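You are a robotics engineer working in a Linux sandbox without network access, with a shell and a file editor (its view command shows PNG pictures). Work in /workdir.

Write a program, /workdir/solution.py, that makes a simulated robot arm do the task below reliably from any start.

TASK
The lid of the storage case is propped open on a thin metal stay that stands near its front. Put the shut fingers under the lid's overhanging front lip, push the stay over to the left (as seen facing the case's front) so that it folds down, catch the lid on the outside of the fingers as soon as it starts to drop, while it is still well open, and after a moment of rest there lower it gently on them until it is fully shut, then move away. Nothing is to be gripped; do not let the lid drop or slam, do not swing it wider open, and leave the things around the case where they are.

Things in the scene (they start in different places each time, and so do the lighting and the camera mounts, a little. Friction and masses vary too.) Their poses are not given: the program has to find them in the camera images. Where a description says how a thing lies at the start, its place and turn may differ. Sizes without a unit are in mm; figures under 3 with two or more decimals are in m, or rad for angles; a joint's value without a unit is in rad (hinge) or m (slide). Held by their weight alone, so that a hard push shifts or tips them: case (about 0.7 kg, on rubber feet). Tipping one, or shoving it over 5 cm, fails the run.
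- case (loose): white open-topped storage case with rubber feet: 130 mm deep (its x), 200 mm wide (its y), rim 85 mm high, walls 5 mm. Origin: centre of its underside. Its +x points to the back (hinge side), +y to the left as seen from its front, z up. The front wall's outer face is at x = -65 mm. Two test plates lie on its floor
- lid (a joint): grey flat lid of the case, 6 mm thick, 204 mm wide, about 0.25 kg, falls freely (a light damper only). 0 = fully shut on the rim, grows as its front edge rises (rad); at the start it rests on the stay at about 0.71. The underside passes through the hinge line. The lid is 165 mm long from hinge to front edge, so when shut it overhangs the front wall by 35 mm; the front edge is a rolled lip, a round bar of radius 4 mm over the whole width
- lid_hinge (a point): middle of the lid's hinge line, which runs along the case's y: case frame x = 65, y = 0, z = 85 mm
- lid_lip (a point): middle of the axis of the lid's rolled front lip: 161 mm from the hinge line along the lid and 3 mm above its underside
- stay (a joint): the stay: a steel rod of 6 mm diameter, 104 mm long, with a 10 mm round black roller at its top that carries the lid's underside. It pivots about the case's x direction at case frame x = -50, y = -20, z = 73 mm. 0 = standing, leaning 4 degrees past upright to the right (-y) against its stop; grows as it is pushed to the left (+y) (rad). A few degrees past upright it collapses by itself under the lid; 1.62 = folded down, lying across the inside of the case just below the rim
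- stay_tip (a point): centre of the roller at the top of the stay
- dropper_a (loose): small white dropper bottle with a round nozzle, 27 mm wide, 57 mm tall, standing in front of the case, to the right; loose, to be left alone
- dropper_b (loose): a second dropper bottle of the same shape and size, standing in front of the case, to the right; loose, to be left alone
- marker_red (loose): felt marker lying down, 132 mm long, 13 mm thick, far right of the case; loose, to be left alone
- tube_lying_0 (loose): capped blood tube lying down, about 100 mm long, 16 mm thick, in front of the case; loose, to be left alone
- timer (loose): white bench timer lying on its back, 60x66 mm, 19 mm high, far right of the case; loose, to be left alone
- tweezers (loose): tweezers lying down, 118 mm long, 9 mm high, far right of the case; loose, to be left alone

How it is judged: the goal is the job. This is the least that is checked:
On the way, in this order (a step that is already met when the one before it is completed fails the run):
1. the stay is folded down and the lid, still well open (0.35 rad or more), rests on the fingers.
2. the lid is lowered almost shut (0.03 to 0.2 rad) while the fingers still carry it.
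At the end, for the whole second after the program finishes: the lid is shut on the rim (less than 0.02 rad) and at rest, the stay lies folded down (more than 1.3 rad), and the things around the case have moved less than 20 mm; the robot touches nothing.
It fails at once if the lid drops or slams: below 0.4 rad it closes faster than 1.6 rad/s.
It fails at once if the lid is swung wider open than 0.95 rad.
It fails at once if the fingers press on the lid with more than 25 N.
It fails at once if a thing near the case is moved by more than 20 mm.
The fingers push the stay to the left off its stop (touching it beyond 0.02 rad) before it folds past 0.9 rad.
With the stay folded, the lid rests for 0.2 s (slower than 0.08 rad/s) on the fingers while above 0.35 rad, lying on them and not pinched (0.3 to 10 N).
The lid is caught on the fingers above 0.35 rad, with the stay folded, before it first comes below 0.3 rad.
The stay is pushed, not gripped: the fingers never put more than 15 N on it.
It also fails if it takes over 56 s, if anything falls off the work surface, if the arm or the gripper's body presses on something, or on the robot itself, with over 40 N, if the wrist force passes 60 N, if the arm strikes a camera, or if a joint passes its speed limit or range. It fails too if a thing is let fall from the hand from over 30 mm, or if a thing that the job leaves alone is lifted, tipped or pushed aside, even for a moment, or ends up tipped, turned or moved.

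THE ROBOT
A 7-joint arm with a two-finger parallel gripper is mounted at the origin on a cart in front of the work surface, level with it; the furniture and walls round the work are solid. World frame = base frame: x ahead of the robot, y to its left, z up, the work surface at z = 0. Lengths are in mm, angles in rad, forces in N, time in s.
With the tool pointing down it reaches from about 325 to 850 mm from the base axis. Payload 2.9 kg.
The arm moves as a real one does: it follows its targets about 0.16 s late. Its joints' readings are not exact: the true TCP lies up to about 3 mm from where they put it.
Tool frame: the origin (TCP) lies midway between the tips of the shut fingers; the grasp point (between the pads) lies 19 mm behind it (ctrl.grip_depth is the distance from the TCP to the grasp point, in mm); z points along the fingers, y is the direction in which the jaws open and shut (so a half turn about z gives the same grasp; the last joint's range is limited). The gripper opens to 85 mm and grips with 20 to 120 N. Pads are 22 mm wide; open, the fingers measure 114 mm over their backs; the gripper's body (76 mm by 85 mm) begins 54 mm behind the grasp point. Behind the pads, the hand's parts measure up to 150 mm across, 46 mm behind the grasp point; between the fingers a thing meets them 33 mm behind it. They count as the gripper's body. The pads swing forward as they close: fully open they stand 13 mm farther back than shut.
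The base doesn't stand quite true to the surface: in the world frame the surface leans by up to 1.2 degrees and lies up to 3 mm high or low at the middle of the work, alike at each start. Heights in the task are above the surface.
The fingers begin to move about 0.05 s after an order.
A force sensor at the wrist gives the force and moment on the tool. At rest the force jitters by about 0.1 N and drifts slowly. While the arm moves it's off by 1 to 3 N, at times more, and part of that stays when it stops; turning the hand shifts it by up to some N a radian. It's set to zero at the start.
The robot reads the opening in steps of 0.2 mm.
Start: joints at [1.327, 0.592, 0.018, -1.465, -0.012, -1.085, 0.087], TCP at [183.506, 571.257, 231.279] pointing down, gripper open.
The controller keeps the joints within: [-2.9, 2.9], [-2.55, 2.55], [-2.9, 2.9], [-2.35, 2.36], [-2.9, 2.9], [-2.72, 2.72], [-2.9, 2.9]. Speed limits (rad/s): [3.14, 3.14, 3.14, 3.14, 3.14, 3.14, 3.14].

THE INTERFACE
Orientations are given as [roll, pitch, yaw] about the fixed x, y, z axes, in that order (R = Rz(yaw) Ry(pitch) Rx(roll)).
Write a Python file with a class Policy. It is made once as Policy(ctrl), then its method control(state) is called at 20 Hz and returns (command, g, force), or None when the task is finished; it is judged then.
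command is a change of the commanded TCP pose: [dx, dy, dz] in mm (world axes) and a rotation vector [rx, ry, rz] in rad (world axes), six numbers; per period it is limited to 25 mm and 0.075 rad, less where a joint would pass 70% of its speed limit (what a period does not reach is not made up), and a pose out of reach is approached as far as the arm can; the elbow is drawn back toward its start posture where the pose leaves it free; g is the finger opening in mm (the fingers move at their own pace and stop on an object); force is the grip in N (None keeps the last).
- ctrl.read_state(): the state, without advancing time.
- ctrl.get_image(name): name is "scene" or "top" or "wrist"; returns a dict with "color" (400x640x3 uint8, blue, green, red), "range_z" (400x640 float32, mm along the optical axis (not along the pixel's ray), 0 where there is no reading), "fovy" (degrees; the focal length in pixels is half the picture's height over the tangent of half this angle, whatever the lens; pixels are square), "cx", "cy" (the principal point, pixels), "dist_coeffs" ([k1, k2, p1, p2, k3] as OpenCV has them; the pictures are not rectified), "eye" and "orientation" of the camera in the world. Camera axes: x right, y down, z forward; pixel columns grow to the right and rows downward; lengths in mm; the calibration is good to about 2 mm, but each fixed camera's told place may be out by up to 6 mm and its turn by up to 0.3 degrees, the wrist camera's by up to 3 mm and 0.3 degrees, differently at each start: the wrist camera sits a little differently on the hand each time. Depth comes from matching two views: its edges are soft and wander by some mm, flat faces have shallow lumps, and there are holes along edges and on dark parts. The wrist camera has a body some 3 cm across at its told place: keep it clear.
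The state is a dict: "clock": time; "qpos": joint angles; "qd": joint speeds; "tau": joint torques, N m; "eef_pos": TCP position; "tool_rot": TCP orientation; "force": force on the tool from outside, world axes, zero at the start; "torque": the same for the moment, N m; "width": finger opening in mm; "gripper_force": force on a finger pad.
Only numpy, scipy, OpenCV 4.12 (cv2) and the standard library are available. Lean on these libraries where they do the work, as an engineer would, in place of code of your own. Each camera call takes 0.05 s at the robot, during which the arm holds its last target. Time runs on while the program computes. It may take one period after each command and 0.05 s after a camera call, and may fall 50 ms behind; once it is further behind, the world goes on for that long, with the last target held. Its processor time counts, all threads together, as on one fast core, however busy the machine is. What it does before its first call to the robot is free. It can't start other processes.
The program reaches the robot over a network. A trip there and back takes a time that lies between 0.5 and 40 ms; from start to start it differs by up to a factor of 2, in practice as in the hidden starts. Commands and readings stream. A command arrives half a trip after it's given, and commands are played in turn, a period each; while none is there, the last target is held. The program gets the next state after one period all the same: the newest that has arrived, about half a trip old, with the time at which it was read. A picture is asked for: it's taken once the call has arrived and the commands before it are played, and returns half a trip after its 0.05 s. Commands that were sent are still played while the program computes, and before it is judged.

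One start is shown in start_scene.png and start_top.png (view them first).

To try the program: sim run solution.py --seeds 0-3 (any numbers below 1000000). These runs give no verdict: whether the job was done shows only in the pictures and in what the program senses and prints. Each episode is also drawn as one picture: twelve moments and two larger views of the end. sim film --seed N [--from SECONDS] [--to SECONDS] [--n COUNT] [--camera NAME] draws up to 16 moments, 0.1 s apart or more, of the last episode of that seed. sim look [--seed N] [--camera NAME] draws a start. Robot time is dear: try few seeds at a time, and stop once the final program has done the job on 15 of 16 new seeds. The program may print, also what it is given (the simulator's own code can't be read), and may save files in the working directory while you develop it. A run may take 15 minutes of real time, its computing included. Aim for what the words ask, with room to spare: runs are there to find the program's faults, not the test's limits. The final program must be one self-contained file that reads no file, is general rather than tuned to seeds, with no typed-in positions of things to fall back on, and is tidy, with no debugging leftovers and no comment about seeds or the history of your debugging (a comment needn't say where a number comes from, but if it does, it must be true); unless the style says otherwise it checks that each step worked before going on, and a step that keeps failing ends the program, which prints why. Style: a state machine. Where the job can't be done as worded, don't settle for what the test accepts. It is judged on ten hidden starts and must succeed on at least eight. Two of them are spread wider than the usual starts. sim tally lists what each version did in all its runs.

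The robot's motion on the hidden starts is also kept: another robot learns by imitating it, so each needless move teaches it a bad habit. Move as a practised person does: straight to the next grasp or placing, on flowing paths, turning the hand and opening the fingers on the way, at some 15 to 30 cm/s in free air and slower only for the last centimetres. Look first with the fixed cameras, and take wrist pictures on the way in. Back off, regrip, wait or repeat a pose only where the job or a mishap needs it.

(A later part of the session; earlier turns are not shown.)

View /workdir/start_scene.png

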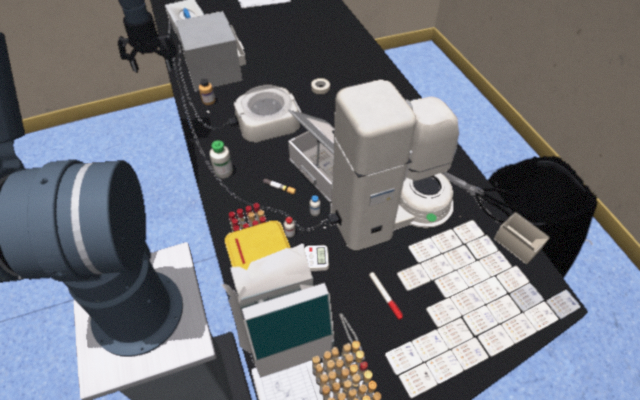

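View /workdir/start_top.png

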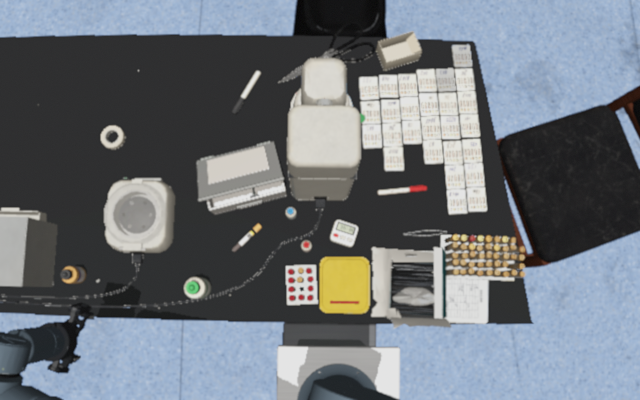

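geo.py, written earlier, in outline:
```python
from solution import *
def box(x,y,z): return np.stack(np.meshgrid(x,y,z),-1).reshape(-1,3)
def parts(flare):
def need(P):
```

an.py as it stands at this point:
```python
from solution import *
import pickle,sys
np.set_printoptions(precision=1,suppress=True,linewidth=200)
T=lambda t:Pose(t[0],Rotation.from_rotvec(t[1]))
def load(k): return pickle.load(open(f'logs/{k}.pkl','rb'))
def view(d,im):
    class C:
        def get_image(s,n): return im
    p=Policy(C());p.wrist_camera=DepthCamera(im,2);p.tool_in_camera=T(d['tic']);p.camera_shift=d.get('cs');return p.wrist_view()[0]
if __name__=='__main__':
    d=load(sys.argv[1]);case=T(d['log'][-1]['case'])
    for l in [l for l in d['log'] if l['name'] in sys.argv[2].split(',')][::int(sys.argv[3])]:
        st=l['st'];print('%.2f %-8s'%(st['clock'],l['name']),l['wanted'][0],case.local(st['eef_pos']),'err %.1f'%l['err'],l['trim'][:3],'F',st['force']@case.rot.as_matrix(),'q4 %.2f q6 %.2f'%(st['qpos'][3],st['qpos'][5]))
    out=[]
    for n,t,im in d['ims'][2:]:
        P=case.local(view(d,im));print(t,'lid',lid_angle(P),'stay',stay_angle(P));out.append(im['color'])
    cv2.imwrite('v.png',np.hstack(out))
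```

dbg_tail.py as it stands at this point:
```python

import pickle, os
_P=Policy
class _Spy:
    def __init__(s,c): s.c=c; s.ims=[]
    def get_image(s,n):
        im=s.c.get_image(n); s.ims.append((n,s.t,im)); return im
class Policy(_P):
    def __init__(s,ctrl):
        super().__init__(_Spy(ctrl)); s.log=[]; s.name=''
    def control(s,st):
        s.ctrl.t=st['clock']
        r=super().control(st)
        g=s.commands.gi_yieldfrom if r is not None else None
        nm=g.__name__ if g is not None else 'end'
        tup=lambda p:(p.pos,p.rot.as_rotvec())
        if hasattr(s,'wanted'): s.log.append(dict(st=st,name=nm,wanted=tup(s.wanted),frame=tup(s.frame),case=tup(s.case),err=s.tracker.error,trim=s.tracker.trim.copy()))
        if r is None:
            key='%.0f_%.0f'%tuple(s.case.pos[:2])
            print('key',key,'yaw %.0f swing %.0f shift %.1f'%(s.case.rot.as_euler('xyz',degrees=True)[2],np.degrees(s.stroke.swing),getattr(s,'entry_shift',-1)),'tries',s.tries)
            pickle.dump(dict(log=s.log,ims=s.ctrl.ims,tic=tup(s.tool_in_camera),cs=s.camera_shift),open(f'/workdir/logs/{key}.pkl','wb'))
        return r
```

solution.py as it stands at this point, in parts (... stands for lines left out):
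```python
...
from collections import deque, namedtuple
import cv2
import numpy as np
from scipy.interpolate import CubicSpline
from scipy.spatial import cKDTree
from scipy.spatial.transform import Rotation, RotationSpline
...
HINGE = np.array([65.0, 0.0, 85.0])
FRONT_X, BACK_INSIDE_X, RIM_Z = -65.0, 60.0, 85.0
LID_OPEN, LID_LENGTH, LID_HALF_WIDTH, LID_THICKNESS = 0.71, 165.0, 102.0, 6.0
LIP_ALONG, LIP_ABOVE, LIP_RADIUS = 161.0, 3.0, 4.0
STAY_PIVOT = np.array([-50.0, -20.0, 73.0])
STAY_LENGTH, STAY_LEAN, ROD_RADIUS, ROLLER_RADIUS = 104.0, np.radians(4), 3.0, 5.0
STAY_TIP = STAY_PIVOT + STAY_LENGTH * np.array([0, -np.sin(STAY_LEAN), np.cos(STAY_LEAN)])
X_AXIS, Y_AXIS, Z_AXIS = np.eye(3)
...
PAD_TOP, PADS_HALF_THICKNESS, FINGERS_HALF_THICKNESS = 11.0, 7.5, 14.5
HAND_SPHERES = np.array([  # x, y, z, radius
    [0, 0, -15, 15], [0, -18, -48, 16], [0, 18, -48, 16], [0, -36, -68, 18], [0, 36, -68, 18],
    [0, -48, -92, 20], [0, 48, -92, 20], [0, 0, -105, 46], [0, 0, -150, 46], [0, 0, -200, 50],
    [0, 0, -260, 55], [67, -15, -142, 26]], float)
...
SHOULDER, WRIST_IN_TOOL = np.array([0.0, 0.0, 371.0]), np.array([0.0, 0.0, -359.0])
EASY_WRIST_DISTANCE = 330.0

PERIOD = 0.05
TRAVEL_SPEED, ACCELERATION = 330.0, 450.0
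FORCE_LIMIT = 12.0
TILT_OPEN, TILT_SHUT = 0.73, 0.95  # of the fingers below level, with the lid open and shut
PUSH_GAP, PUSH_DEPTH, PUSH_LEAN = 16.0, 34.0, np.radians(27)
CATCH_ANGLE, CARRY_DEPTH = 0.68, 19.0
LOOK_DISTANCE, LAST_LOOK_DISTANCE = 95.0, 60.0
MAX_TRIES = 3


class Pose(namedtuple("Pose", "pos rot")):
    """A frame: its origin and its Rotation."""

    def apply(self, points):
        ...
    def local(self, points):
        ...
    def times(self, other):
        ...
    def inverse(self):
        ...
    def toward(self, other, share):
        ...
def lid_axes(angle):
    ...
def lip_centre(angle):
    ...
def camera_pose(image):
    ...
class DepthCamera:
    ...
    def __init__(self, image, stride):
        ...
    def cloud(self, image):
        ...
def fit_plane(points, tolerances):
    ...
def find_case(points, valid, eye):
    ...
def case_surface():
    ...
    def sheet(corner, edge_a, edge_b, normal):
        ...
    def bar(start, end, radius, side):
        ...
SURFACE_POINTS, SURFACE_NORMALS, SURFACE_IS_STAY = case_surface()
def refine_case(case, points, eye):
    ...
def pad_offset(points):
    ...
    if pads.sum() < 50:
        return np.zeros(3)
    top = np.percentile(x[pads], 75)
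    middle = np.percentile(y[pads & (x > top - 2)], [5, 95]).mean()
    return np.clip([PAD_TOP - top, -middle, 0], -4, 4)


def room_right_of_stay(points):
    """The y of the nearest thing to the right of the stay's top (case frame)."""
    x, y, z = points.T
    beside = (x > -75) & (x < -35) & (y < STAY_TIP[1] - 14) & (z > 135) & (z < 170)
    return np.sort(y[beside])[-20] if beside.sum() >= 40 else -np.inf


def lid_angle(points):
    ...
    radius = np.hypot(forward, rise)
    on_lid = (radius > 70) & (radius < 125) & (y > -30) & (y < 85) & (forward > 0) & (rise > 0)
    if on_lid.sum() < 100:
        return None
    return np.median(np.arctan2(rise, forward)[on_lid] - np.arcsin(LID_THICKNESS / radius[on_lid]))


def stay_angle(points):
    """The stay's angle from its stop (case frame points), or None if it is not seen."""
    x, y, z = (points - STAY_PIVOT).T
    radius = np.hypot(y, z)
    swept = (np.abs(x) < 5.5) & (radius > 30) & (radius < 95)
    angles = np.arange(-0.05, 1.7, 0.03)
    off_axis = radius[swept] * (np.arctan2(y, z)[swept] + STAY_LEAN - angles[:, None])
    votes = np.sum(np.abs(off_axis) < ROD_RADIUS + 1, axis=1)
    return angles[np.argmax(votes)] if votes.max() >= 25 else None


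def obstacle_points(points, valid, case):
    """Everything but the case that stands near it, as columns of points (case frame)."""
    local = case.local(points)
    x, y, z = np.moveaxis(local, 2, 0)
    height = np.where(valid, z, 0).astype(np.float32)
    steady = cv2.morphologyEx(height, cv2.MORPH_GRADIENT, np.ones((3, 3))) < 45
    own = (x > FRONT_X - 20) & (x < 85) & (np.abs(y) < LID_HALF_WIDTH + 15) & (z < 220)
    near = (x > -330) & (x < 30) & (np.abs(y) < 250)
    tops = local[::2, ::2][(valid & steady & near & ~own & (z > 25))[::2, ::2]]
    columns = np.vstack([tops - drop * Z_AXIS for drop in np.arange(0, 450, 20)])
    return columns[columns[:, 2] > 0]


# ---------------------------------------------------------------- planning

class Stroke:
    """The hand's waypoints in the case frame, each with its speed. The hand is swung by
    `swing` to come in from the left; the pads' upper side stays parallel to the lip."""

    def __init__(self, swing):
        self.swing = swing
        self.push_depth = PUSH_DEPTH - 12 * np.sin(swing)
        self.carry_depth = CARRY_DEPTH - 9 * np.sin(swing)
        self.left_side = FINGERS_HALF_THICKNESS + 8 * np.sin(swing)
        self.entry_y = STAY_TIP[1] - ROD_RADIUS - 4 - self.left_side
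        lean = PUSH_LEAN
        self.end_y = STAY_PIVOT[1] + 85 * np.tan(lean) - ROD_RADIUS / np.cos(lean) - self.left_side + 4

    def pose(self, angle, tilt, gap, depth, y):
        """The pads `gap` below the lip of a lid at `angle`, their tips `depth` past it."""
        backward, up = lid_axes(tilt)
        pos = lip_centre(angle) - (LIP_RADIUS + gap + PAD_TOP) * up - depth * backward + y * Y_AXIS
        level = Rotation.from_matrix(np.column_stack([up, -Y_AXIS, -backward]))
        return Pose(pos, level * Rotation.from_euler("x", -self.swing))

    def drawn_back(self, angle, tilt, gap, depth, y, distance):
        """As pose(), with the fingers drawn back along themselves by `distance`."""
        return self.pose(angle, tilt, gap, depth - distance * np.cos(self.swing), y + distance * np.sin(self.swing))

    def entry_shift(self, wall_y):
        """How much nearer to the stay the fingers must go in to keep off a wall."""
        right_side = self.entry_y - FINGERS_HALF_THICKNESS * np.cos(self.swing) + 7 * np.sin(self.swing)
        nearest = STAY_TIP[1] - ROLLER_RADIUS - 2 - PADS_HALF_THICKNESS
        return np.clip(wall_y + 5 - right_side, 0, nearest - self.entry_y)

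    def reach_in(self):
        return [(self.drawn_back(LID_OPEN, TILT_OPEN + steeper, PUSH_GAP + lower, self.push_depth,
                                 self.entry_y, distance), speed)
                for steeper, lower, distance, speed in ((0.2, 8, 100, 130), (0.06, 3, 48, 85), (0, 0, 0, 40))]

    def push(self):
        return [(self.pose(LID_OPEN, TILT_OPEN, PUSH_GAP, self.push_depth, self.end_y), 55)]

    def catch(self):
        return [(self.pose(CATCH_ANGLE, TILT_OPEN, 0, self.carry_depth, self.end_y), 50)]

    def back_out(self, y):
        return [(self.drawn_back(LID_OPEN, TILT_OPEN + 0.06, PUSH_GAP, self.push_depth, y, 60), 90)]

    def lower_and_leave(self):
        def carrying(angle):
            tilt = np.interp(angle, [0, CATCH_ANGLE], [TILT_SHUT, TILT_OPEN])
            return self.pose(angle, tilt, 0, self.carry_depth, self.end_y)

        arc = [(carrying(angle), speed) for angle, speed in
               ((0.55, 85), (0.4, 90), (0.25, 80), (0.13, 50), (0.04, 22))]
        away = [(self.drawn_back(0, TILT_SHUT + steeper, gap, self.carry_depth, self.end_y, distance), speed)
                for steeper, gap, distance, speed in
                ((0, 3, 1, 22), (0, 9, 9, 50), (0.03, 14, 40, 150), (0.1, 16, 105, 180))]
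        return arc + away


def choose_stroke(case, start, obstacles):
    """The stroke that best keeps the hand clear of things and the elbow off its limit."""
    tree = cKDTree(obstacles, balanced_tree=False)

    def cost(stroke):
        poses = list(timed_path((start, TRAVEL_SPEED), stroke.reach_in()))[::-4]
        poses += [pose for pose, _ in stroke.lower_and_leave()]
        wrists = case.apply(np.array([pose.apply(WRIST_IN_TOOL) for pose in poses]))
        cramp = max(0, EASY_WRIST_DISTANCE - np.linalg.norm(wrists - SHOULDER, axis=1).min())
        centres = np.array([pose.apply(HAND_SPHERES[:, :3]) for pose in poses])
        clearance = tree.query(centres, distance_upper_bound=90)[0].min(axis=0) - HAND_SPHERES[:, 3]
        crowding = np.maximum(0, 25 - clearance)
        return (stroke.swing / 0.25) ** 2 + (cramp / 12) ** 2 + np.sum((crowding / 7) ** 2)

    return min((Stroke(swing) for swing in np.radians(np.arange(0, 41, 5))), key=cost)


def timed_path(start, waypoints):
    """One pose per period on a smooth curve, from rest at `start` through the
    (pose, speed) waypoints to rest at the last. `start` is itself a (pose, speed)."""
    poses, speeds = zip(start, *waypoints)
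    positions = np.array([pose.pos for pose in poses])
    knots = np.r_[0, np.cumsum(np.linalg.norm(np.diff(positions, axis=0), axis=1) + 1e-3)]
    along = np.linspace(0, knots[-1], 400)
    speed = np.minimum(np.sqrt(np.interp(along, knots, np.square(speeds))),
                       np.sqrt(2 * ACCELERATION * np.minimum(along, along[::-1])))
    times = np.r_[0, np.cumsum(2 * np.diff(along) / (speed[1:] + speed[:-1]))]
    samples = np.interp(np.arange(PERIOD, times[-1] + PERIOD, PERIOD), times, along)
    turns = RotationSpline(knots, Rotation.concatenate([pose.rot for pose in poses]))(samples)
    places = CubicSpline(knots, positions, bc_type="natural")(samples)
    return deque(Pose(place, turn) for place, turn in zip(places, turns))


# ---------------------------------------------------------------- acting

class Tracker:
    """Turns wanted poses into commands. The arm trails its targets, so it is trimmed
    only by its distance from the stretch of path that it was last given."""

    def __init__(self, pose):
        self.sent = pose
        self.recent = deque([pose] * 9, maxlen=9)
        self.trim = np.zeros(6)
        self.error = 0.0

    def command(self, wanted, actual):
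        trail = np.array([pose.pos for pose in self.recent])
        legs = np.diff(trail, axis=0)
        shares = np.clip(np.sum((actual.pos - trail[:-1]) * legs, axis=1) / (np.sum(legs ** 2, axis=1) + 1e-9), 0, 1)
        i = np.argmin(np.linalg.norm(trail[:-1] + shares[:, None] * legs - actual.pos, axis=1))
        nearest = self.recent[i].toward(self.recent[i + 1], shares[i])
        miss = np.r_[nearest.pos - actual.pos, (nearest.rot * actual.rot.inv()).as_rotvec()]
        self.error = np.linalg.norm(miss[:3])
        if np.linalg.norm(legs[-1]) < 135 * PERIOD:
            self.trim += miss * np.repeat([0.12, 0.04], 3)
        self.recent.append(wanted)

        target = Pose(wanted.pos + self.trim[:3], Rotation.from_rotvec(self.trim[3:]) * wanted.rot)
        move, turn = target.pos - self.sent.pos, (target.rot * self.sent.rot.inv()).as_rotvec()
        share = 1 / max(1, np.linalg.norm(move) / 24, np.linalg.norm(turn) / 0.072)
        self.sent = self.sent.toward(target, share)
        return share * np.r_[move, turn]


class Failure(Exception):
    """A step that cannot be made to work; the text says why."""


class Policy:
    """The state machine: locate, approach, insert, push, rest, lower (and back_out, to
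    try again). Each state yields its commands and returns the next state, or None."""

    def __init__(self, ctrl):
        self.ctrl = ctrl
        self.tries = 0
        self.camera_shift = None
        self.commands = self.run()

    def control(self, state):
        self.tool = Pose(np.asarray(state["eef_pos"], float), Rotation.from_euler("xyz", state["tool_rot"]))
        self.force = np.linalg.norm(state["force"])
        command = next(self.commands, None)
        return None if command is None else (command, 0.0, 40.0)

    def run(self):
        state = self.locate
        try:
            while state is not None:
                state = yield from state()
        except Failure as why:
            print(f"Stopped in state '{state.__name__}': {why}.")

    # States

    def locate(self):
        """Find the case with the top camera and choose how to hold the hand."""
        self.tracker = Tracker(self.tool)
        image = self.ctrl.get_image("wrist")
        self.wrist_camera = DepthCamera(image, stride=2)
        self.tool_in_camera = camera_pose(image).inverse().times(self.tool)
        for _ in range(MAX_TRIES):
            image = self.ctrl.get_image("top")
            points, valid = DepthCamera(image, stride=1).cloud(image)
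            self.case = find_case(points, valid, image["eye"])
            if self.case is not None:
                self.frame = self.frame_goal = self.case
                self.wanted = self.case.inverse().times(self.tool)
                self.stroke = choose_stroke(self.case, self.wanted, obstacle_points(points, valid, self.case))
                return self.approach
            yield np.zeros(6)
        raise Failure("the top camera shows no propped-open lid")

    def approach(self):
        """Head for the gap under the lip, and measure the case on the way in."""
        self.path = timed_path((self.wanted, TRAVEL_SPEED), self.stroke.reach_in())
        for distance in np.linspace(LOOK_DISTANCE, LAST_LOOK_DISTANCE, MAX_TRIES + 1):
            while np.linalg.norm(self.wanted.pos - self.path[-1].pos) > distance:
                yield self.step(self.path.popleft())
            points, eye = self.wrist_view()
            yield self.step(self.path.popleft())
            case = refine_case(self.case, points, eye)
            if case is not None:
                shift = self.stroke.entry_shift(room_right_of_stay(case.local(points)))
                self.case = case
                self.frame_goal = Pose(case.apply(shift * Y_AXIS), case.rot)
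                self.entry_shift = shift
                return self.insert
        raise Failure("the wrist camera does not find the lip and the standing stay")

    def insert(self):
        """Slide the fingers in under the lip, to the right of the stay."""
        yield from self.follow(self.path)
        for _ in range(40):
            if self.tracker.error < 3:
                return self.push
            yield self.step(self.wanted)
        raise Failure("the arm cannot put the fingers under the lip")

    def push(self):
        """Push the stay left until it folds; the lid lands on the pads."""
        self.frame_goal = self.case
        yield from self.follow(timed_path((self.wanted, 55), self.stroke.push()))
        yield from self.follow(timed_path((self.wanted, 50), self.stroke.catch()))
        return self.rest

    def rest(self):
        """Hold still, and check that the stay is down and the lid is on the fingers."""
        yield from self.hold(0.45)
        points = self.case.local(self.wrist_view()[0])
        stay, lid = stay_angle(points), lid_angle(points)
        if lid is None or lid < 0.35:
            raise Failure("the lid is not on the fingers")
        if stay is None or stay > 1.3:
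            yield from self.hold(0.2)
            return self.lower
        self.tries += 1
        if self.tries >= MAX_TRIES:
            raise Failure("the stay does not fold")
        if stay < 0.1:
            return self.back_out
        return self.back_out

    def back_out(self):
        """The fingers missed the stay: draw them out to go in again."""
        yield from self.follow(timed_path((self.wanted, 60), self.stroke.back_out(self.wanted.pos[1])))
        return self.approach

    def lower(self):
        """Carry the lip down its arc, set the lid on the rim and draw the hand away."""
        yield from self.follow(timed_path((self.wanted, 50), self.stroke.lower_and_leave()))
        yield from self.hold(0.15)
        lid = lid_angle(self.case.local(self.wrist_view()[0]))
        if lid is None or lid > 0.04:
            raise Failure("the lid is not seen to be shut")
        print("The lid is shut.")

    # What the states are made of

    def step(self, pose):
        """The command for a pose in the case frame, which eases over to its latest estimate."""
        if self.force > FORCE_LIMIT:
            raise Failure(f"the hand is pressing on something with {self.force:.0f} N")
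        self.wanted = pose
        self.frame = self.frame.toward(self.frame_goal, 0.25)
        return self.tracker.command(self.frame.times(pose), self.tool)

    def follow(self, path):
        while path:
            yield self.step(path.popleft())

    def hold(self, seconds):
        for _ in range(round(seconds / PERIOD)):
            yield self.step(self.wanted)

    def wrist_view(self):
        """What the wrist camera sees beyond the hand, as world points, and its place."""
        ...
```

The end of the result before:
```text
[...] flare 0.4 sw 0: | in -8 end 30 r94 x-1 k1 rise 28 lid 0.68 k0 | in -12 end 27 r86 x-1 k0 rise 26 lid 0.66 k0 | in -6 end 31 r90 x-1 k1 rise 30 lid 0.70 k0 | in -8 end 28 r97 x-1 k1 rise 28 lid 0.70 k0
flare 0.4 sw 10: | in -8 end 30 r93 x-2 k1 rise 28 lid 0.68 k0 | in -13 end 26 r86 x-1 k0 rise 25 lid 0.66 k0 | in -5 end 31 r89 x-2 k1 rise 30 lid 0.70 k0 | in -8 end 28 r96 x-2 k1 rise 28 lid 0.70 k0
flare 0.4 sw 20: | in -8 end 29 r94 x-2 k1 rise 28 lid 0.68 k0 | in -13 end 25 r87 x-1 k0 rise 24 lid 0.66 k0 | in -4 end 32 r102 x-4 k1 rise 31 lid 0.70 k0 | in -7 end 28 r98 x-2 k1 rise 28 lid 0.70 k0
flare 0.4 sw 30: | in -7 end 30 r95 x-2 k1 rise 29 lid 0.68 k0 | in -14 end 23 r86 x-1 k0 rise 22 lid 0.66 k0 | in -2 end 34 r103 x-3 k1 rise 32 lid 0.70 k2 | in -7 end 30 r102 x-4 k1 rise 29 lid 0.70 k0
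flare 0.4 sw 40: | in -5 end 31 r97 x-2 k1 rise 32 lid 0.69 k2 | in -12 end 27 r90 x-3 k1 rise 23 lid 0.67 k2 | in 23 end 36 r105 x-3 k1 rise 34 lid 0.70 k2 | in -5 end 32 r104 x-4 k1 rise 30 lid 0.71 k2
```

```bash
cd /workdir; python3 - <<'E'
import re
s=open('solution.py').read()
a=s.index("class Stroke:");b=s.index("def choose_stroke")
s=s[:a]+'''class Stroke:
    """The hand's waypoints in the case frame, each with its speed.

    The hand is swung by `swing` to come in from the left, and rolled a little with it so
    that its left knuckle stays below the lip. `extra` lengthens the push on a retry.
    """

    def __init__(self, swing, extra=0.0):
        self.swing = swing
        self.roll = 0.25 * np.sin(swing)
        self.pad_top = PAD_TOP * np.cos(self.roll) + PADS_HALF_THICKNESS * np.sin(self.roll)
        self.push_depth = PUSH_DEPTH - 12 * np.sin(swing) + extra
        self.carry_depth = CARRY_DEPTH - 5 * np.sin(swing)
        left_side = FINGERS_HALF_THICKNESS + 6 * np.sin(swing)
        self.entry_y = STAY_TIP[1] - ROD_RADIUS - 4 - left_side
        self.end_y = STAY_PIVOT[1] + PUSH_TRAVEL - ROD_RADIUS - left_side + extra

    def pose(self, angle, tilt, gap, depth, y):
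        """The pads `gap` below the lip of a lid at `angle`, their tips `depth` past it."""
        backward, up = lid_axes(tilt)
        pos = lip_centre(angle) - (LIP_RADIUS + gap + self.pad_top) * up - depth * backward + y * Y_AXIS
        square = Rotation.from_matrix(np.column_stack([up, -Y_AXIS, -backward]))
        return Pose(pos, square * Rotation.from_euler("XZ", [-self.swing, -self.roll]))

    def drawn_back(self, angle, tilt, gap, depth, y, distance):
        """As pose(), with the fingers drawn back along themselves by `distance`."""
        return self.pose(angle, tilt, gap, depth - distance * np.cos(self.swing), y + distance * np.sin(self.swing))

    def entry_shift(self, wall_y):
        """How much nearer to the stay the fingers must go in to keep off a wall."""
        right_side = self.entry_y - FINGERS_HALF_THICKNESS * np.cos(self.swing) + 7 * np.sin(self.swing)
        nearest = STAY_TIP[1] - ROD_RADIUS - 4 - PADS_HALF_THICKNESS
        return np.clip(wall_y + 5 - right_side, 0, nearest - self.entry_y)

    def reach_in(self):
        return [(self.drawn_back(LID_OPEN, TILT_OPEN + steeper, PUSH_GAP + lower, self.push_depth,
                                 self.entry_y, distance), speed)
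                for steeper, lower, distance, speed in ((0.2, 8, 100, 140), (0.06, 3, 48, 95), (0, 0, 0, 45))]

    def push(self):
        return [(self.pose(LID_OPEN, TILT_OPEN, PUSH_GAP, self.push_depth, self.end_y), 65)]

    def catch(self):
        return [(self.pose(CATCH_ANGLE, TILT_OPEN, 0, self.carry_depth, self.end_y), 55)]

    def back_out(self):
        return [(self.drawn_back(LID_OPEN, TILT_OPEN + 0.06, PUSH_GAP, self.push_depth, self.end_y, 65), 80)]

    def lower_and_leave(self):
        def carrying(angle):
            tilt = np.interp(angle, [0, CATCH_ANGLE], [TILT_SHUT, TILT_OPEN])
            return self.pose(angle, tilt, 0, self.carry_depth, self.end_y)

        arc = [(carrying(angle), speed) for angle, speed in
               ((0.55, 85), (0.4, 90), (0.25, 80), (0.13, 50), (0.04, 22))]
        away = [(self.drawn_back(0, TILT_SHUT + steeper, gap, self.carry_depth, self.end_y, distance), speed)
                for steeper, gap, distance, speed in
                ((0, 3, 1, 20), (0, 9, 8, 45), (0.03, 14, 40, 150), (0.1, 16, 105, 180))]
        return arc + away


'''+s[b:]
s=s.replace("PUSH_GAP, PUSH_DEPTH, PUSH_LEAN = 16.0, 34.0, np.radians(27)\nCATCH_ANGLE, CARRY_DEPTH = 0.68, 19.0\n",
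'''PUSH_GAP = 16.0                    # below the lip: the fingers meet the rod, not its roller
PUSH_DEPTH = 34.0                  # of the fingertips past the lip, to reach behind the rod
PUSH_TRAVEL = 44.0                 # left of the stay's pivot: the stay then leans about 0.5 rad
CATCH_ANGLE = 0.675                # of the lid: a little above where that lean has let it sink
CARRY_DEPTH = 19.0                 # of the fingertips past the lip: it lies mid-pad
''')
s=s.replace("LOOK_DISTANCE, LAST_LOOK_DISTANCE = 95.0, 60.0\n","LOOK_STEPS = (21, 18, 15)          # periods before the end of the way in\n")

a=s.index("def stay_angle");b=s.index("def obstacle_points")
s=s[:a]+'''def stay_is_up(points):
    """Whether a rod is seen standing out of the case (case frame points)."""
    x, y, z = (points - STAY_PIVOT).T
    radius = np.hypot(y, z)
    swept = (np.abs(x) < 5.5) & (z > 30) & (radius < 95)
    leans = np.arange(-STAY_LEAN, 0.8, 0.03)
    off_axis = radius[swept] * (np.arctan2(y, z)[swept] - leans[:, None])
    return np.sum(np.abs(off_axis) < ROD_RADIUS + 1, axis=1).max() >= 40


'''+s[b:]
a=s.index("    def approach(self):");b=s.index("    # What the states are made of")
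s=s[:a]+'''    def approach(self):
        """Head for the gap under the lip, and measure the case on the way in."""
        self.path = timed_path((self.wanted, TRAVEL_SPEED if self.tries == 0 else 120), self.stroke.reach_in())
        for steps_left in LOOK_STEPS:
            while len(self.path) > steps_left:
                yield self.step(self.path.popleft())
            points, eye = self.wrist_view()
            yield self.step(self.path.popleft())
            case = refine_case(self.case, points, eye)
            if case is not None:
                self.case = case
                break
        else:
            # On a retry the stay may be leaning, and the first measurement still holds.
            if self.tries == 0:
                raise Failure("the wrist camera does not find the lip and the standing stay")
        shift = self.stroke.entry_shift(wall_beside_stay(self.case.local(points)))
        self.frame_goal = Pose(self.case.apply(shift * Y_AXIS), self.case.rot)
        return self.insert

    def insert(self):
        """Slide the fingers in under the lip, to the right of the stay."""
        yield from self.follow(self.path)
        for _ in range(40):
            if self.tracker.error < 4:
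                return self.push
            yield self.step(self.wanted)
        raise Failure("the arm cannot put the fingers under the lip")

    def push(self):
        """Push the stay left, well past upright. The lid starts to sink with it."""
        self.frame_goal = self.case
        yield from self.move(65, self.stroke.push())
        return self.catch

    def catch(self):
        """Meet the sinking lip. Friction at its roller can hold a leaning stay up for as
        long as it bears the lid, so the pads take that weight, and the stay falls."""
        yield from self.move(55, self.stroke.catch())
        return self.rest

    def rest(self):
        """Hold still, and check that the lid lies on the pads and not on the stay."""
        yield from self.hold(0.5)
        points = self.case.local(self.wrist_view()[0])
        angle = lid_angle(points)
        if angle is None or angle < 0.35:
            raise Failure("the lid is not seen on the fingers")
        above_pads = (lip_centre(angle) - self.case.local(self.tool.pos)) @ lid_axes(TILT_OPEN)[1]
        gap = above_pads - LIP_RADIUS - self.stroke.pad_top
        if gap > 3.5 or stay_is_up(points):
            return self.back_out
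        yield from self.hold(0.15)
        return self.lower

    def back_out(self):
        """The stay still holds the lid: draw the fingers out to go in again."""
        yield from self.move(60, self.stroke.back_out())
        return self.retry()

    def lower(self):
        """Carry the lip down its arc, set the lid on the rim and draw the hand away."""
        yield from self.move(50, self.stroke.lower_and_leave())
        yield from self.hold(0.15)
        points = self.case.local(self.wrist_view()[0])
        if stay_is_up(points):
            return self.retry()
        angle = lid_angle(points)
        if angle is None or angle > 0.04:
            raise Failure("the lid is not seen to be shut")
        print("The lid is shut.")
        return None

'''+s[b:]
s=s.replace("def room_right_of_stay","def wall_beside_stay")
s=s.replace('''    def hold(self, seconds):''','''    def move(self, first_speed, waypoints):
        yield from self.follow(timed_path((self.wanted, first_speed), waypoints))

    def retry(self):
        """Go in again with a deeper and longer push, unless that has failed too often."""
        self.tries += 1
        if self.tries >= MAX_TRIES:
            raise Failure("the stay does not fold")
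        self.stroke = Stroke(self.stroke.swing, extra=4.0 * self.tries)
        return self.approach

    def hold(self, seconds):''')
s=s.replace('''"""The state machine: locate, approach, insert, push, rest, lower (and back_out, to
    try again). Each state yields its commands and returns the next state, or None."""''','''"""The state machine: locate, approach, insert, push, catch, rest, lower (and back_out,
    to try again). Each state yields its commands and returns the next state, or None."""''')
open('solution.py','w').write(s)
E
python3 geo.py
cat > an2.py <<'E'
from an import *
from geo import parts
import solution
H,kind=parts(.39)
def implied(tool):
    P=tool.apply(H);th=np.arange(.75,-.1,-.001);Ls=np.array([lip_centre(t) for t in th])[:,::2]
    dd,ii=cKDTree(P[:,::2]).query(Ls);k=np.argmax(dd<4)
    return (th[k],H[ii[k]],kind[ii[k]]) if dd[k]<4 else (-.1,np.zeros(3),0)
def summary(key,verbose=False):
    d=load(key);L=d['log'];case=T(L[-1]['case']);cs=d['cs']
    tl=lambda st:case.inverse().times(Pose(st['eef_pos'],Rotation.from_euler('xyz',st['tool_rot'])))
    top=T(L[0]['case']);print(key,'top err',case.local(top.apply(STAY_TIP))-STAY_TIP,'cam',cs,'pics',len(d['ims']),'q4min %.2f'%min(l['st']['qpos'][3] for l in L),'T %.1f'%L[-1]['st']['clock'])
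    F=np.array([l['st']['force'] for l in L]);
    print('   err',{n:round(float(max(l['err'] for l in L if l['name']==n)),1) for n in('insert','push','catch','rest','lower') if any(l['name']==n for l in L)},'F',{n:round(float(max(np.linalg.norm(l['st']['force']) for l in L if l['name']==n)),1) for n in('insert','push','catch','rest','lower') if any(l['name']==n for l in L)})
    S=[l for l in L if l['name'] in('rest','lower')]
    if S:
        t=np.array([l['st']['clock'] for l in S]);I=[implied(tl(l['st'])) for l in S];th=np.array([i[0] for i in I])
        end=np.argmax(th<0) if (th<0).any() else len(th)-1;w=np.diff(th)/np.diff(t)
        w2=np.abs(th[2:]-th[:-2])/(t[2:]-t[:-2]);still=0;run=0
        for i in range(len(w2)):
            run=run+t[i+1]-t[i] if w2[i]<.05 and th[i]>.5 else 0;still=max(still,run)
        z=np.array([i[1][2] for i in I[8:end]])
        print('   max lid %.3f still %.2f max close %.2f seat %.2f contact z %.0f..%.0f off-pad %d'%(th.max(),still,-w[:end].min(),-w[end-1],z.min(),z.max(),sum(i[2]>0 for i in I[8:end])),'min gap after %.3f'%th[end+6:].max(),'tip x max %.0f z min %.0f'%(max(tl(l['st']).apply(H)[:,0].max() for l in S if tl(l['st']).pos[2]<95),min(tl(l['st']).apply(H)[:,2].min() for l in S)))
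    o=[]
    for n,t,im in d['ims'][2:]:
        P=case.local(view(d,im));a=lid_angle(P);tool=case.inverse().times(camera_pose(im).times(T(d['tic'])))
        o.append('lid %.3f(imp %.3f) up %d wall %.0f'%(a or -1,implied(tool)[0],stay_is_up(P),wall_beside_stay(P)))
    print('  ',' | '.join(o))
    return np.hstack([cv2.resize(im['color'],None,fx=.75,fy=.75,interpolation=cv2.INTER_AREA) for n,t,im in (d['ims'][2:3]+d['ims'][-2:])])
if __name__=='__main__':
    cv2.imwrite('v.png',np.vstack([summary(k) for k in sys.argv[1:]]))
E
sed -i "s/,'stay',stay_angle(P)/,'stay',stay_is_up(P)/" an.py; sed -i "s/getattr(s,'entry_shift',-1)/max(np.linalg.norm(l['frame'][0]-l['case'][0]) for l in s.log if l['name']=='push')/" dbg_tail.py
python3 an2.py 632_235 567_295; cat solution.py dbg_tail.py > dbg.py;  sim run dbg.py --seeds 9-11
```

```text
flare 0.0 sw 0: | in -8 end 28 r93 x-1 k1 rise 27 lid 0.67 k0 | in -12 end 26 r84 x-1 k0 rise 24 lid 0.66 k0 | in -7 end 29 r89 x-1 k1 rise 28 lid 0.69 k0 | in -8 end 27 r96 x-1 k1 rise 26 lid 0.69 k0
flare 0.0 sw 10: | in -8 end 28 r92 x-2 k1 rise 27 lid 0.67 k0 | in -12 end 25 r85 x-1 k0 rise 24 lid 0.66 k0 | in -7 end 30 r88 x-2 k1 rise 28 lid 0.69 k0 | in -8 end 27 r95 x-2 k1 rise 26 lid 0.69 k0
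flare 0.0 sw 20: | in -8 end 29 r90 x-2 k1 rise 27 lid 0.67 k0 | in -13 end 24 r86 x-1 k0 rise 23 lid 0.66 k0 | in -7 end 30 r87 x-1 k1 rise 28 lid 0.69 k0 | in -8 end 27 r94 x-2 k1 rise 26 lid 0.69 k0
flare 0.0 sw 30: | in -9 end 29 r89 x-1 k1 rise 28 lid 0.67 k0 | in -13 end 23 r89 x-1 k0 rise 22 lid 0.66 k0 | in -6 end 30 r85 x-1 k1 rise 28 lid 0.69 k0 | in -8 end 27 r92 x-1 k1 rise 26 lid 0.69 k0
flare 0.0 sw 40: | in -9 end 29 r88 x-1 k1 rise 28 lid 0.67 k0 | in -14 end 22 r88 x-2 k0 rise 22 lid 0.66 k0 | in -6 end 30 r93 x-1 k1 rise 29 lid 0.69 k0 | in -9 end 27 r91 x-1 k1 rise 26 lid 0.69 k0
flare 0.4 sw 0: | in -8 end 28 r93 x-1 k1 rise 27 lid 0.67 k0 | in -12 end 26 r84 x-1 k0 rise 24 lid 0.66 k0 | in -6 end 29 r89 x-1 k1 rise 28 lid 0.69 k0 | in -8 end 27 r96 x-1 k1 rise 26 lid 0.69 k0
flare 0.4 sw 10: | in -8 end 28 r92 x-2 k1 rise 27 lid 0.67 k0 | in -12 end 25 r85 x-1 k0 rise 24 lid 0.66 k0 | in -5 end 30 r88 x-2 k1 rise 28 lid 0.69 k0 | in -8 end 27 r95 x-2 k1 rise 26 lid 0.69 k0
flare 0.4 sw 20: | in -8 end 29 r90 x-2 k1 rise 27 lid 0.67 k0 | in -13 end 24 r86 x-1 k0 rise 23 lid 0.66 k0 | in -5 end 30 r95 x-1 k1 rise 29 lid 0.69 k0 | in -8 end 27 r94 x-2 k1 rise 26 lid 0.69 k0
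flare 0.4 sw 30: | in -8 end 29 r90 x-2 k1 rise 28 lid 0.67 k0 | in -13 end 23 r89 x-1 k0 rise 22 lid 0.66 k0 | in -4 end 31 r96 x-2 k1 rise 31 lid 0.69 k0 | in -8 end 28 r94 x-2 k1 rise 27 lid 0.69 k0
flare 0.4 sw 40: | in -8 end 29 r90 x-3 k1 rise 28 lid 0.67 k0 | in -14 end 22 r88 x-2 k0 rise 22 lid 0.66 k0 | in -2 end 33 r96 x-2 k1 rise 33 lid 0.69 k0 | in -8 end 28 r93 x-3 k1 rise 28 lid 0.69 k0
632_235 top err [ 5.2 -0.8  1.6] cam [ 2.  -1.1  0. ] pics 5 q4min -2.09 T 10.1
   err {'insert': 6.8, 'push': 3.5, 'rest': 4.0, 'lower': 5.5} F {'insert': 1.6, 'push': 2.9, 'rest': 1.5, 'lower': 3.0}
   max lid 0.680 still 0.58 max close 0.56 seat 0.14 contact z -20..-15 off-pad 0 min gap after -0.100 tip x max -85 z min 55
   lid 0.718(imp -0.100) up 1 wall -105 | lid 0.674(imp 0.666) up 0 wall -80 | lid 0.009(imp -0.100) up 0 wall -105
567_295 top err [ 0.6  1.  -0.5] cam [-1.6 -1.1  0. ] pics 5 q4min -2.23 T 10.0
   err {'insert': 7.7, 'push': 4.8, 'rest': 2.3, 'lower': 8.7} F {'insert': 1.8, 'push': 1.5, 'rest': 1.9, 'lower': 3.1}
   max lid 0.678 still 0.64 max close 0.64 seat 0.12 contact z -21..-13 off-pad 0 min gap after -0.100 tip x max -85 z min 53
   lid 0.718(imp -0.100) up 1 wall -148 | lid 0.680(imp 0.672) up 0 wall -141 | lid 0.011(imp -0.100) up 0 wall -150
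seed 9: ran (12.95 s, 0.14 s of it while the program computed)
  peaks (forces smoothed over 0.04 s; joint_speed as a share of its limit): {'wrist_N': 5.51, 'joint_speed': 0.23}
  printed:
    Stopped in state 'rest': the lid is not seen on the fingers.
    key 597_191 yaw 4 swing 35 shift 7.0 tries 1
seed 10: ran (11.16 s, 0.16 s of it while the program computed)
  peaks (forces smoothed over 0.04 s; joint_speed as a share of its limit): {'wrist_N': 3.07, 'joint_speed': 0.24}
  printed:
    The lid is shut.
    key 646_198 yaw -20 swing 5 shift 0.0 tries 0
seed 11: ran (11.02 s, 0.12 s of it while the program computed)
  peaks (forces smoothed over 0.04 s; joint_speed as a share of its limit): {'wrist_N': 2.58, 'joint_speed': 0.3}
  printed:
    The lid is shut.
    key 574_217 yaw 5 swing 15 shift 0.0 tries 0
seed 9 drawn, picture: /workdir/pics/film_12_9.png
seed 10 drawn, picture: /workdir/pics/film_12_10.png
seed 11 drawn, picture: /workdir/pics/film_12_11.png
3 run
```

```bash
cd /workdir; python3 an2.py 597_191 646_198 574_217; cp v.png v2.png; python3 an.py 597_191 insert,push,catch,rest,back_out 2
```

View /workdir/v2.png

View /workdir/v.png

```text
597_191 top err [12.7 -6.8  1.2] cam [ 0.2 -1.1  0. ] pics 8 q4min -1.96 T 11.6
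   err {'insert': 12.3, 'push': 6.3, 'catch': 3.0, 'rest': 5.3} F {'insert': 1.9, 'push': 5.9, 'catch': 1.0, 'rest': 2.9}
3.12 insert   [-97.2 -16.9 185.3] [-93.6  -9.8 202.1] err 5.5 [-3.2 -3.  -0.9] F [-0.2 -0.8 -0.1] q4 -1.94 q6 -0.44
3.22 insert   [-91.1 -22.4 178.8] [-91.  -14.2 196.5] err 4.1 [-3.7 -3.8 -0.7] F [-0.5 -0.2 -0.2] q4 -1.96 q6 -0.40
3.32 insert   [-85.4 -27.5 173.2] [-87.5 -15.2 192.9] err 5.8 [-4.3 -4.9 -0.6] F [ 0.1 -0.6  0.9] q4 -1.96 q6 -0.37
3.42 insert   [-79.9 -32.2 168.4] [-86.  -14.6 185.3] err 6.1 [-4.5 -6.3 -1. ] F [-0.6  0.3 -0.1] q4 -1.96 q6 -0.34
3.52 insert   [-74.7 -36.7 164.1] [-83.7 -16.4 177.9] err 4.6 [-4.8 -7.5 -1. ] F [-1.1 -0.2 -0.2] q4 -1.96 q6 -0.32
3.62 insert   [-69.9 -40.8 160.4] [-80.5 -19.8 172.2] err 3.2 [-5.  -8.3 -0.9] F [-0.4 -0.6  0.1] q4 -1.96 q6 -0.29
3.72 insert   [-65.4 -44.5 157. ] [-77.2 -21.  167.3] err 4.5 [-5.3 -9.2 -0.6] F [-0.8 -0.1 -0.2] q4 -1.96 q6 -0.26
3.82 insert   [-61.5 -47.8 154.1] [-73.5 -27.  163.5] err 1.8 [-5.4 -9.8 -0.3] F [-0.2 -0.  -0.2] q4 -1.96 q6 -0.24
3.92 insert   [-58.  -50.7 151.6] [-69.8 -35.1 160.1] err 2.7 [-5.2 -9.5 -0.3] F [-0.6 -0.6  0. ] q4 -1.96 q6 -0.22
4.02 insert   [-56.3 -52.1 150.4] [-66.5 -42.1 157. ] err 6.1 [-4.6 -8.4 -0.6] F [-0.2  0.2 -0.3] q4 -1.96 q6 -0.20
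4.12 insert   [-56.2 -52.2 150.3] [-64.1 -48.2 154.6] err 9.4 [-3.6 -6.6 -1. ] F [-0.4 -0.  -0.3] q4 -1.96 q6 -0.19
4.22 insert   [-56.2 -52.2 150.3] [-63.2 -52.8 153.1] err 12.3 [-2.3 -4.2 -1.6] F [-0.7 -1.1  0.1] q4 -1.96 q6 -0.18
4.32 insert   [-56.2 -52.2 150.3] [-60.4 -49.9 151.9] err 8.3 [-1.3 -2.1 -2. ] F [-0.4 -0.4  0. ] q4 -1.96 q6 -0.18
4.42 insert   [-56.2 -52.2 150.3] [-57.  -44.3 150.9] err 1.7 [-1.  -1.4 -2.2] F [-0.2  0.7 -0. ] q4 -1.94 q6 -0.18
4.52 push     [-56.2 -49.9 150.3] [-55.2 -41.4 150.6] err 1.8 [-1.1 -1.6 -2.2] F [-4.2 -0.7  2.9] q4 -1.94 q6 -0.18
4.62 push     [-56.2 -43.9 150.3] [-54.8 -40.9 150.6] err 2.5 [-1.4 -2.1 -2.3] F [-4.1 -0.4  3.1] q4 -1.93 q6 -0.19
4.72 push     [-56.2 -37.4 150.3] [-55.2 -42.  149.5] err 1.3 [-1.7 -2.1 -2.2] F [-4.7 -0.1  3.6] q4 -1.93 q6 -0.19
4.82 push     [-56.2 -30.9 150.3] [-55.3 -42.3 149.8] err 1.1 [-1.9 -2.1 -2. ] F [-3.4 -0.6  1. ] q4 -1.93 q6 -0.19
4.92 push     [-56.2 -24.4 150.3] [-54.3 -41.  151. ] err 2.0 [-2.3 -2.2 -2.1] F [-2.  -0.8 -0.5] q4 -1.92 q6 -0.21
5.02 push     [-56.2 -17.9 150.3] [-53.8 -36.7 152.5] err 3.3 [-2.9 -2.2 -2.5] F [-1.4 -1.1 -1.8] q4 -1.91 q6 -0.23
5.12 push     [-56.2 -11.4 150.3] [-54.7 -30.1 151.8] err 2.1 [-3.3 -2.2 -3. ] F [-2.2 -0.9 -0.8] q4 -1.90 q6 -0.25
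5.22 push     [-56.2  -4.9 150.3] [-56.  -21.6 150.5] err 0.4 [-3.5 -2.2 -3.1] F [-1.4 -1.  -1.6] q4 -1.88 q6 -0.26
5.32 push     [-56.2   1.  150.3] [-56.5 -13.6 150.5] err 0.3 [-3.4 -2.2 -3.1] F [-0.2 -1.  -0.7] q4 -1.87 q6 -0.28
5.42 push     [-56.2   3.1 150.3] [-57.   -6.5 150.3] err 0.7 [-3.3 -2.2 -3.1] F [-0.  -0.5 -0.1] q4 -1.86 q6 -0.30
5.52 catch    [-56.4   3.1 152.6] [-57.1  -0.1 150. ] err 0.9 [-3.1 -2.2 -3.1] F [-0.8  0.1  0.3] q4 -1.85 q6 -0.32
5.62 catch    [-56.9   3.1 157.9] [-57.1   3.3 149.8] err 1.1 [-2.9 -2.2 -2.9] F [-0.2  0.1 -0.2] q4 -1.84 q6 -0.33
5.72 catch    [-57.3   3.1 163.3] [-57.6   3.1 151. ] err 1.3 [-2.6 -2.3 -2.9] F [-0.1 -0.8 -0.5] q4 -1.84 q6 -0.33
5.82 catch    [-57.4   3.1 165.3] [-58.2   3.5 154. ] err 1.7 [-2.2 -2.3 -2.9] F [-0.2 -0.3 -0.4] q4 -1.84 q6 -0.34
5.92 rest     [-57.4   3.1 165.3] [-58.2   5.1 158.2] err 2.4 [-1.8 -2.6 -2.8] F [-0.5  0.1  0. ] q4 -1.84 q6 -0.34
6.02 rest     [-57.4   3.1 165.3] [-58.1   6.2 160.8] err 3.3 [-1.5 -3.3 -2.8] F [-1.3 -0.6 -1.7] q4 -1.84 q6 -0.34
6.12 rest     [-57.4   3.1 165.3] [-57.8   6.4 161.4] err 3.4 [-1.3 -4.1 -2.8] F [-1.7 -1.  -2.1] q4 -1.84 q6 -0.34
6.22 rest     [-57.4   3.1 165.3] [-56.8   6.3 163.2] err 3.7 [-1.3 -4.9 -2.5] F [-0.9 -0.1 -2.1] q4 -1.84 q6 -0.34
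6.32 rest     [-57.4   3.1 165.3] [-56.3   6.  164.6] err 3.2 [-1.5 -5.6 -2.3] F [-1.1  0.4 -1.8] q4 -1.84 q6 -0.34
6.50 back_out [-58.9   4.5 166.2] [-57.8   1.7 166.3] err 1.7 [-1.6 -5.7 -2.4] F [-1.   0.6 -1.2] q4 -1.85 q6 -0.34
6.60 back_out [-62.8   8.3 168.5] [-58.1   0.8 166.6] err 2.7 [-1.4 -5.2 -2.7] F [-1.6  0.6 -1.3] q4 -1.85 q6 -0.34
6.70 back_out [-67.1  12.4 171. ] [-58.1   0.7 166.7] err 2.8 [-1.3 -4.6 -3. ] F [-1.3  0.3 -1.3] q4 -1.85 q6 -0.34
6.80 back_out [-71.5  16.6 173.7] [-58.6   1.4 169. ] err 4.1 [-1.2 -4.1 -3.6] F [ 0.7 -0.3 -1.5] q4 -1.85 q6 -0.35
6.90 back_out [-76.1  21.  176.4] [-64.4   2.9 172.4] err 6.7 [-0.9 -3.  -4.6] F [-0.1 -0.7 -0.7] q4 -1.85 q6 -0.37
7.00 back_out [-80.9  25.6 179.2] [-70.5   7.6 173.6] err 6.3 [-0.3 -1.7 -5.3] F [-1.6 -1.3 -0.5] q4 -1.85 q6 -0.40
7.10 back_out [-85.8  30.3 182.1] [-74.3  15.6 174.9] err 2.8 [ 0.2 -1.  -5.5] F [-0.8 -1.  -1. ] q4 -1.84 q6 -0.42
7.20 back_out [-90.8  35.2 185.1] [-77.9  23.2 176.3] err 1.2 [ 0.3 -1.  -5.4] F [-0.  -0.5 -0.6] q4 -1.84 q6 -0.44
7.30 back_out [-95.   39.1 187.6] [-82.1  29.4 178.5] err 2.8 [ 0.2 -1.4 -4.9] F [-0.3 -0.4 -0.2] q4 -1.83 q6 -0.47
7.40 back_out [-96.2  40.3 188.3] [-86.8  34.5 181.3] err 3.2 [-0.  -2.  -4.5] F [-0.3 -0.4  0. ] q4 -1.82 q6 -0.49
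8.80 insert   [-74.5 -33.  163.3] [-85.2 -25.  169.5] err 2.7 [ 0.2 -5.9 -3.3] F [-0.7 -0.  -0.9] q4 -1.95 q6 -0.32
8.90 insert   [-69.3 -37.4 159.2] [-80.8 -26.7 167.3] err 2.1 [ 0.4 -6.2 -2.9] F [ 0.2 -0.2  0.3] q4 -1.95 q6 -0.29
9.00 insert   [-64.8 -41.4 155.7] [-75.8 -29.1 163.9] err 0.6 [ 0.5 -6.4 -2.8] F [-0.5  0.6  0. ] q4 -1.95 q6 -0.26
9.10 insert   [-60.8 -45.1 152.8] [-71.6 -35.7 159.6] err 4.1 [ 0.7 -5.8 -2.8] F [-0.8 -0.3 -0.5] q4 -1.95 q6 -0.24
9.20 insert   [-57.2 -48.4 150.4] [-67.2 -41.5 156.2] err 6.6 [ 1.4 -4.5 -3. ] F [-0.9 -0.9 -0.1] q4 -1.95 q6 -0.22
9.30 insert   [-54.2 -51.3 148.3] [-61.2 -42.7 153.3] err 3.9 [ 1.9 -3.5 -3.3] F [-0.4 -0.2 -0.3] q4 -1.94 q6 -0.20
9.40 insert   [-53.3 -52.2 147.7] [-56.  -43.6 150.7] err 1.6 [ 1.9 -3.1 -3.6] F [-0.4 -0.  -0.2] q4 -1.94 q6 -0.19
9.50 push     [-53.3 -49.9 147.7] [-52.  -45.1 148.3] err 1.4 [ 1.7 -3.1 -3.8] F [-0.5 -0.5 -0.3] q4 -1.93 q6 -0.18
9.60 push     [-53.3 -43.9 147.7] [-50.2 -46.2 146.5] err 3.3 [ 1.1 -3.2 -3.6] F [-0.5 -0.  -0.3] q4 -1.93 q6 -0.17
9.70 push     [-53.3 -37.4 147.7] [-49.8 -46.7 146.1] err 3.8 [ 0.3 -3.1 -3.3] F [-0.5 -0.6  0.1] q4 -1.93 q6 -0.17
9.80 push     [-53.3 -30.9 147.7] [-48.1 -43.6 145.6] err 5.5 [-0.8 -3.2 -2.8] F [-0.3 -0.7  0.4] q4 -1.92 q6 -0.17
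9.90 push     [-53.3 -24.4 147.7] [-47.8 -41.7 147. ] err 5.5 [-2.2 -3.3 -2.5] F [ 0.  -0.9  0.3] q4 -1.91 q6 -0.18
10.00 push     [-53.3 -17.9 147.7] [-49.3 -37.2 148.8] err 4.1 [-3.2 -3.3 -2.7] F [-0.4 -0.4  0. ] q4 -1.90 q6 -0.21
10.10 push     [-53.3 -11.4 147.7] [-51.3 -28.9 148.2] err 2.0 [-3.8 -3.4 -2.9] F [-0.8 -0.4 -0.1] q4 -1.89 q6 -0.23
10.20 push     [-53.3  -4.9 147.7] [-53.1 -21.  148. ] err 0.4 [-4.  -3.4 -3. ] F [-0.4 -0.1  0.1] q4 -1.88 q6 -0.25
10.30 push     [-53.3   1.6 147.7] [-54.2 -14.  147.8] err 0.9 [-3.8 -3.4 -3. ] F [-0.  -0.5 -0.2] q4 -1.87 q6 -0.27
10.40 push     [-53.3   6.3 147.7] [-54.7  -7.4 147.4] err 1.5 [-3.5 -3.4 -3. ] F [-0.  -0.2 -0.3] q4 -1.86 q6 -0.29
10.50 push     [-53.3   7.1 147.7] [-54.9  -1.  147.1] err 1.7 [-3.1 -3.3 -2.9] F [-0.6 -0.2 -0.2] q4 -1.84 q6 -0.31
10.60 catch    [-53.8   7.1 149.8] [-54.7   4.3 146.8] err 1.7 [-2.7 -3.3 -2.7] F [-0.4  0.3 -0.1] q4 -1.83 q6 -0.32
10.70 catch    [-55.    7.1 155.1] [-54.7   6.  146.9] err 1.6 [-2.4 -3.3 -2.5] F [-0.3  0.  -0.3] q4 -1.83 q6 -0.33
10.80 catch    [-56.3   7.1 160.4] [-55.    5.7 148.4] err 1.9 [-2.  -3.3 -2.5] F [-0.5 -0.6 -0.5] q4 -1.83 q6 -0.34
10.90 catch    [-57.3   7.1 164.7] [-55.    7.  151.9] err 0.7 [-1.8 -3.1 -2.5] F [ 0.1 -1.  -0.1] q4 -1.83 q6 -0.34
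11.00 catch    [-57.4   7.1 165.3] [-55.3  10.  156.2] err 3.0 [-1.7 -3.7 -2.5] F [-0.2 -0.3 -0.2] q4 -1.83 q6 -0.35
11.10 rest     [-57.4   7.1 165.3] [-55.5  12.3 160. ] err 5.3 [-1.7 -4.8 -2.5] F [-0.1  0.9  0.5] q4 -1.83 q6 -0.35
11.20 rest     [-57.4   7.1 165.3] [-56.8  10.4 161.8] err 3.4 [-1.7 -5.8 -2.5] F [-0.3 -0.3 -0.5] q4 -1.83 q6 -0.35
11.30 rest     [-57.4   7.1 165.3] [-57.5   7.2 163.6] err 0.4 [-1.6 -6.  -2.5] F [-0.4 -0.4 -0.1] q4 -1.84 q6 -0.35
11.40 rest     [-57.4   7.1 165.3] [-57.8   5.4 164.9] err 1.7 [-1.5 -5.7 -2.4] F [-0.3 -0.5 -0.1] q4 -1.84 q6 -0.35
11.50 rest     [-57.4   7.1 165.3] [-57.9   4.7 165.4] err 2.4 [-1.5 -5.1 -2.4] F [-0.5 -0.4  0. ] q4 -1.84 q6 -0.35
2.9833 lid 0.7160716307957256 stay True
6.3667 lid 0.6815399077809379 stay True
8.15 lid 0.013275843740163308 stay False
8.3833 lid 0.015148530440488708 stay False
8.6167 lid 0.016088456722245903 stay False
11.55 lid 0.014418116425608432 stay False
Traceback (most recent call last):
  File "/workdir/an2.py", line 31, in <module>
    cv2.imwrite('v.png',np.vstack([summary(k) for k in sys.argv[1:]]))
                                   ~~~~~~~^^^
  File "/workdir/an2.py", line 23, in summary
    print('   max lid %.3f still %.2f max close %.2f seat %.2f contact z %.0f..%.0f off-pad %d'%(th.max(),still,-w[:end].min(),-w[end-1],z.min(),z.max(),sum(i[2]>0 for i in I[8:end])),'min gap after %.3f'%th[end+6:].max(),'tip x max %.0f z min %.0f'%(max(tl(l['st']).apply(H)[:,0].max() for l in S if tl(l['st']).pos[2]<95),min(tl(l['st']).apply(H)[:,2].min() for l in S)))
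                                                                                                                                                                                                             ~~~~~~~~~~~~~~^^
ValueError: zero-size array to reduction operation maximum which has no identity
```

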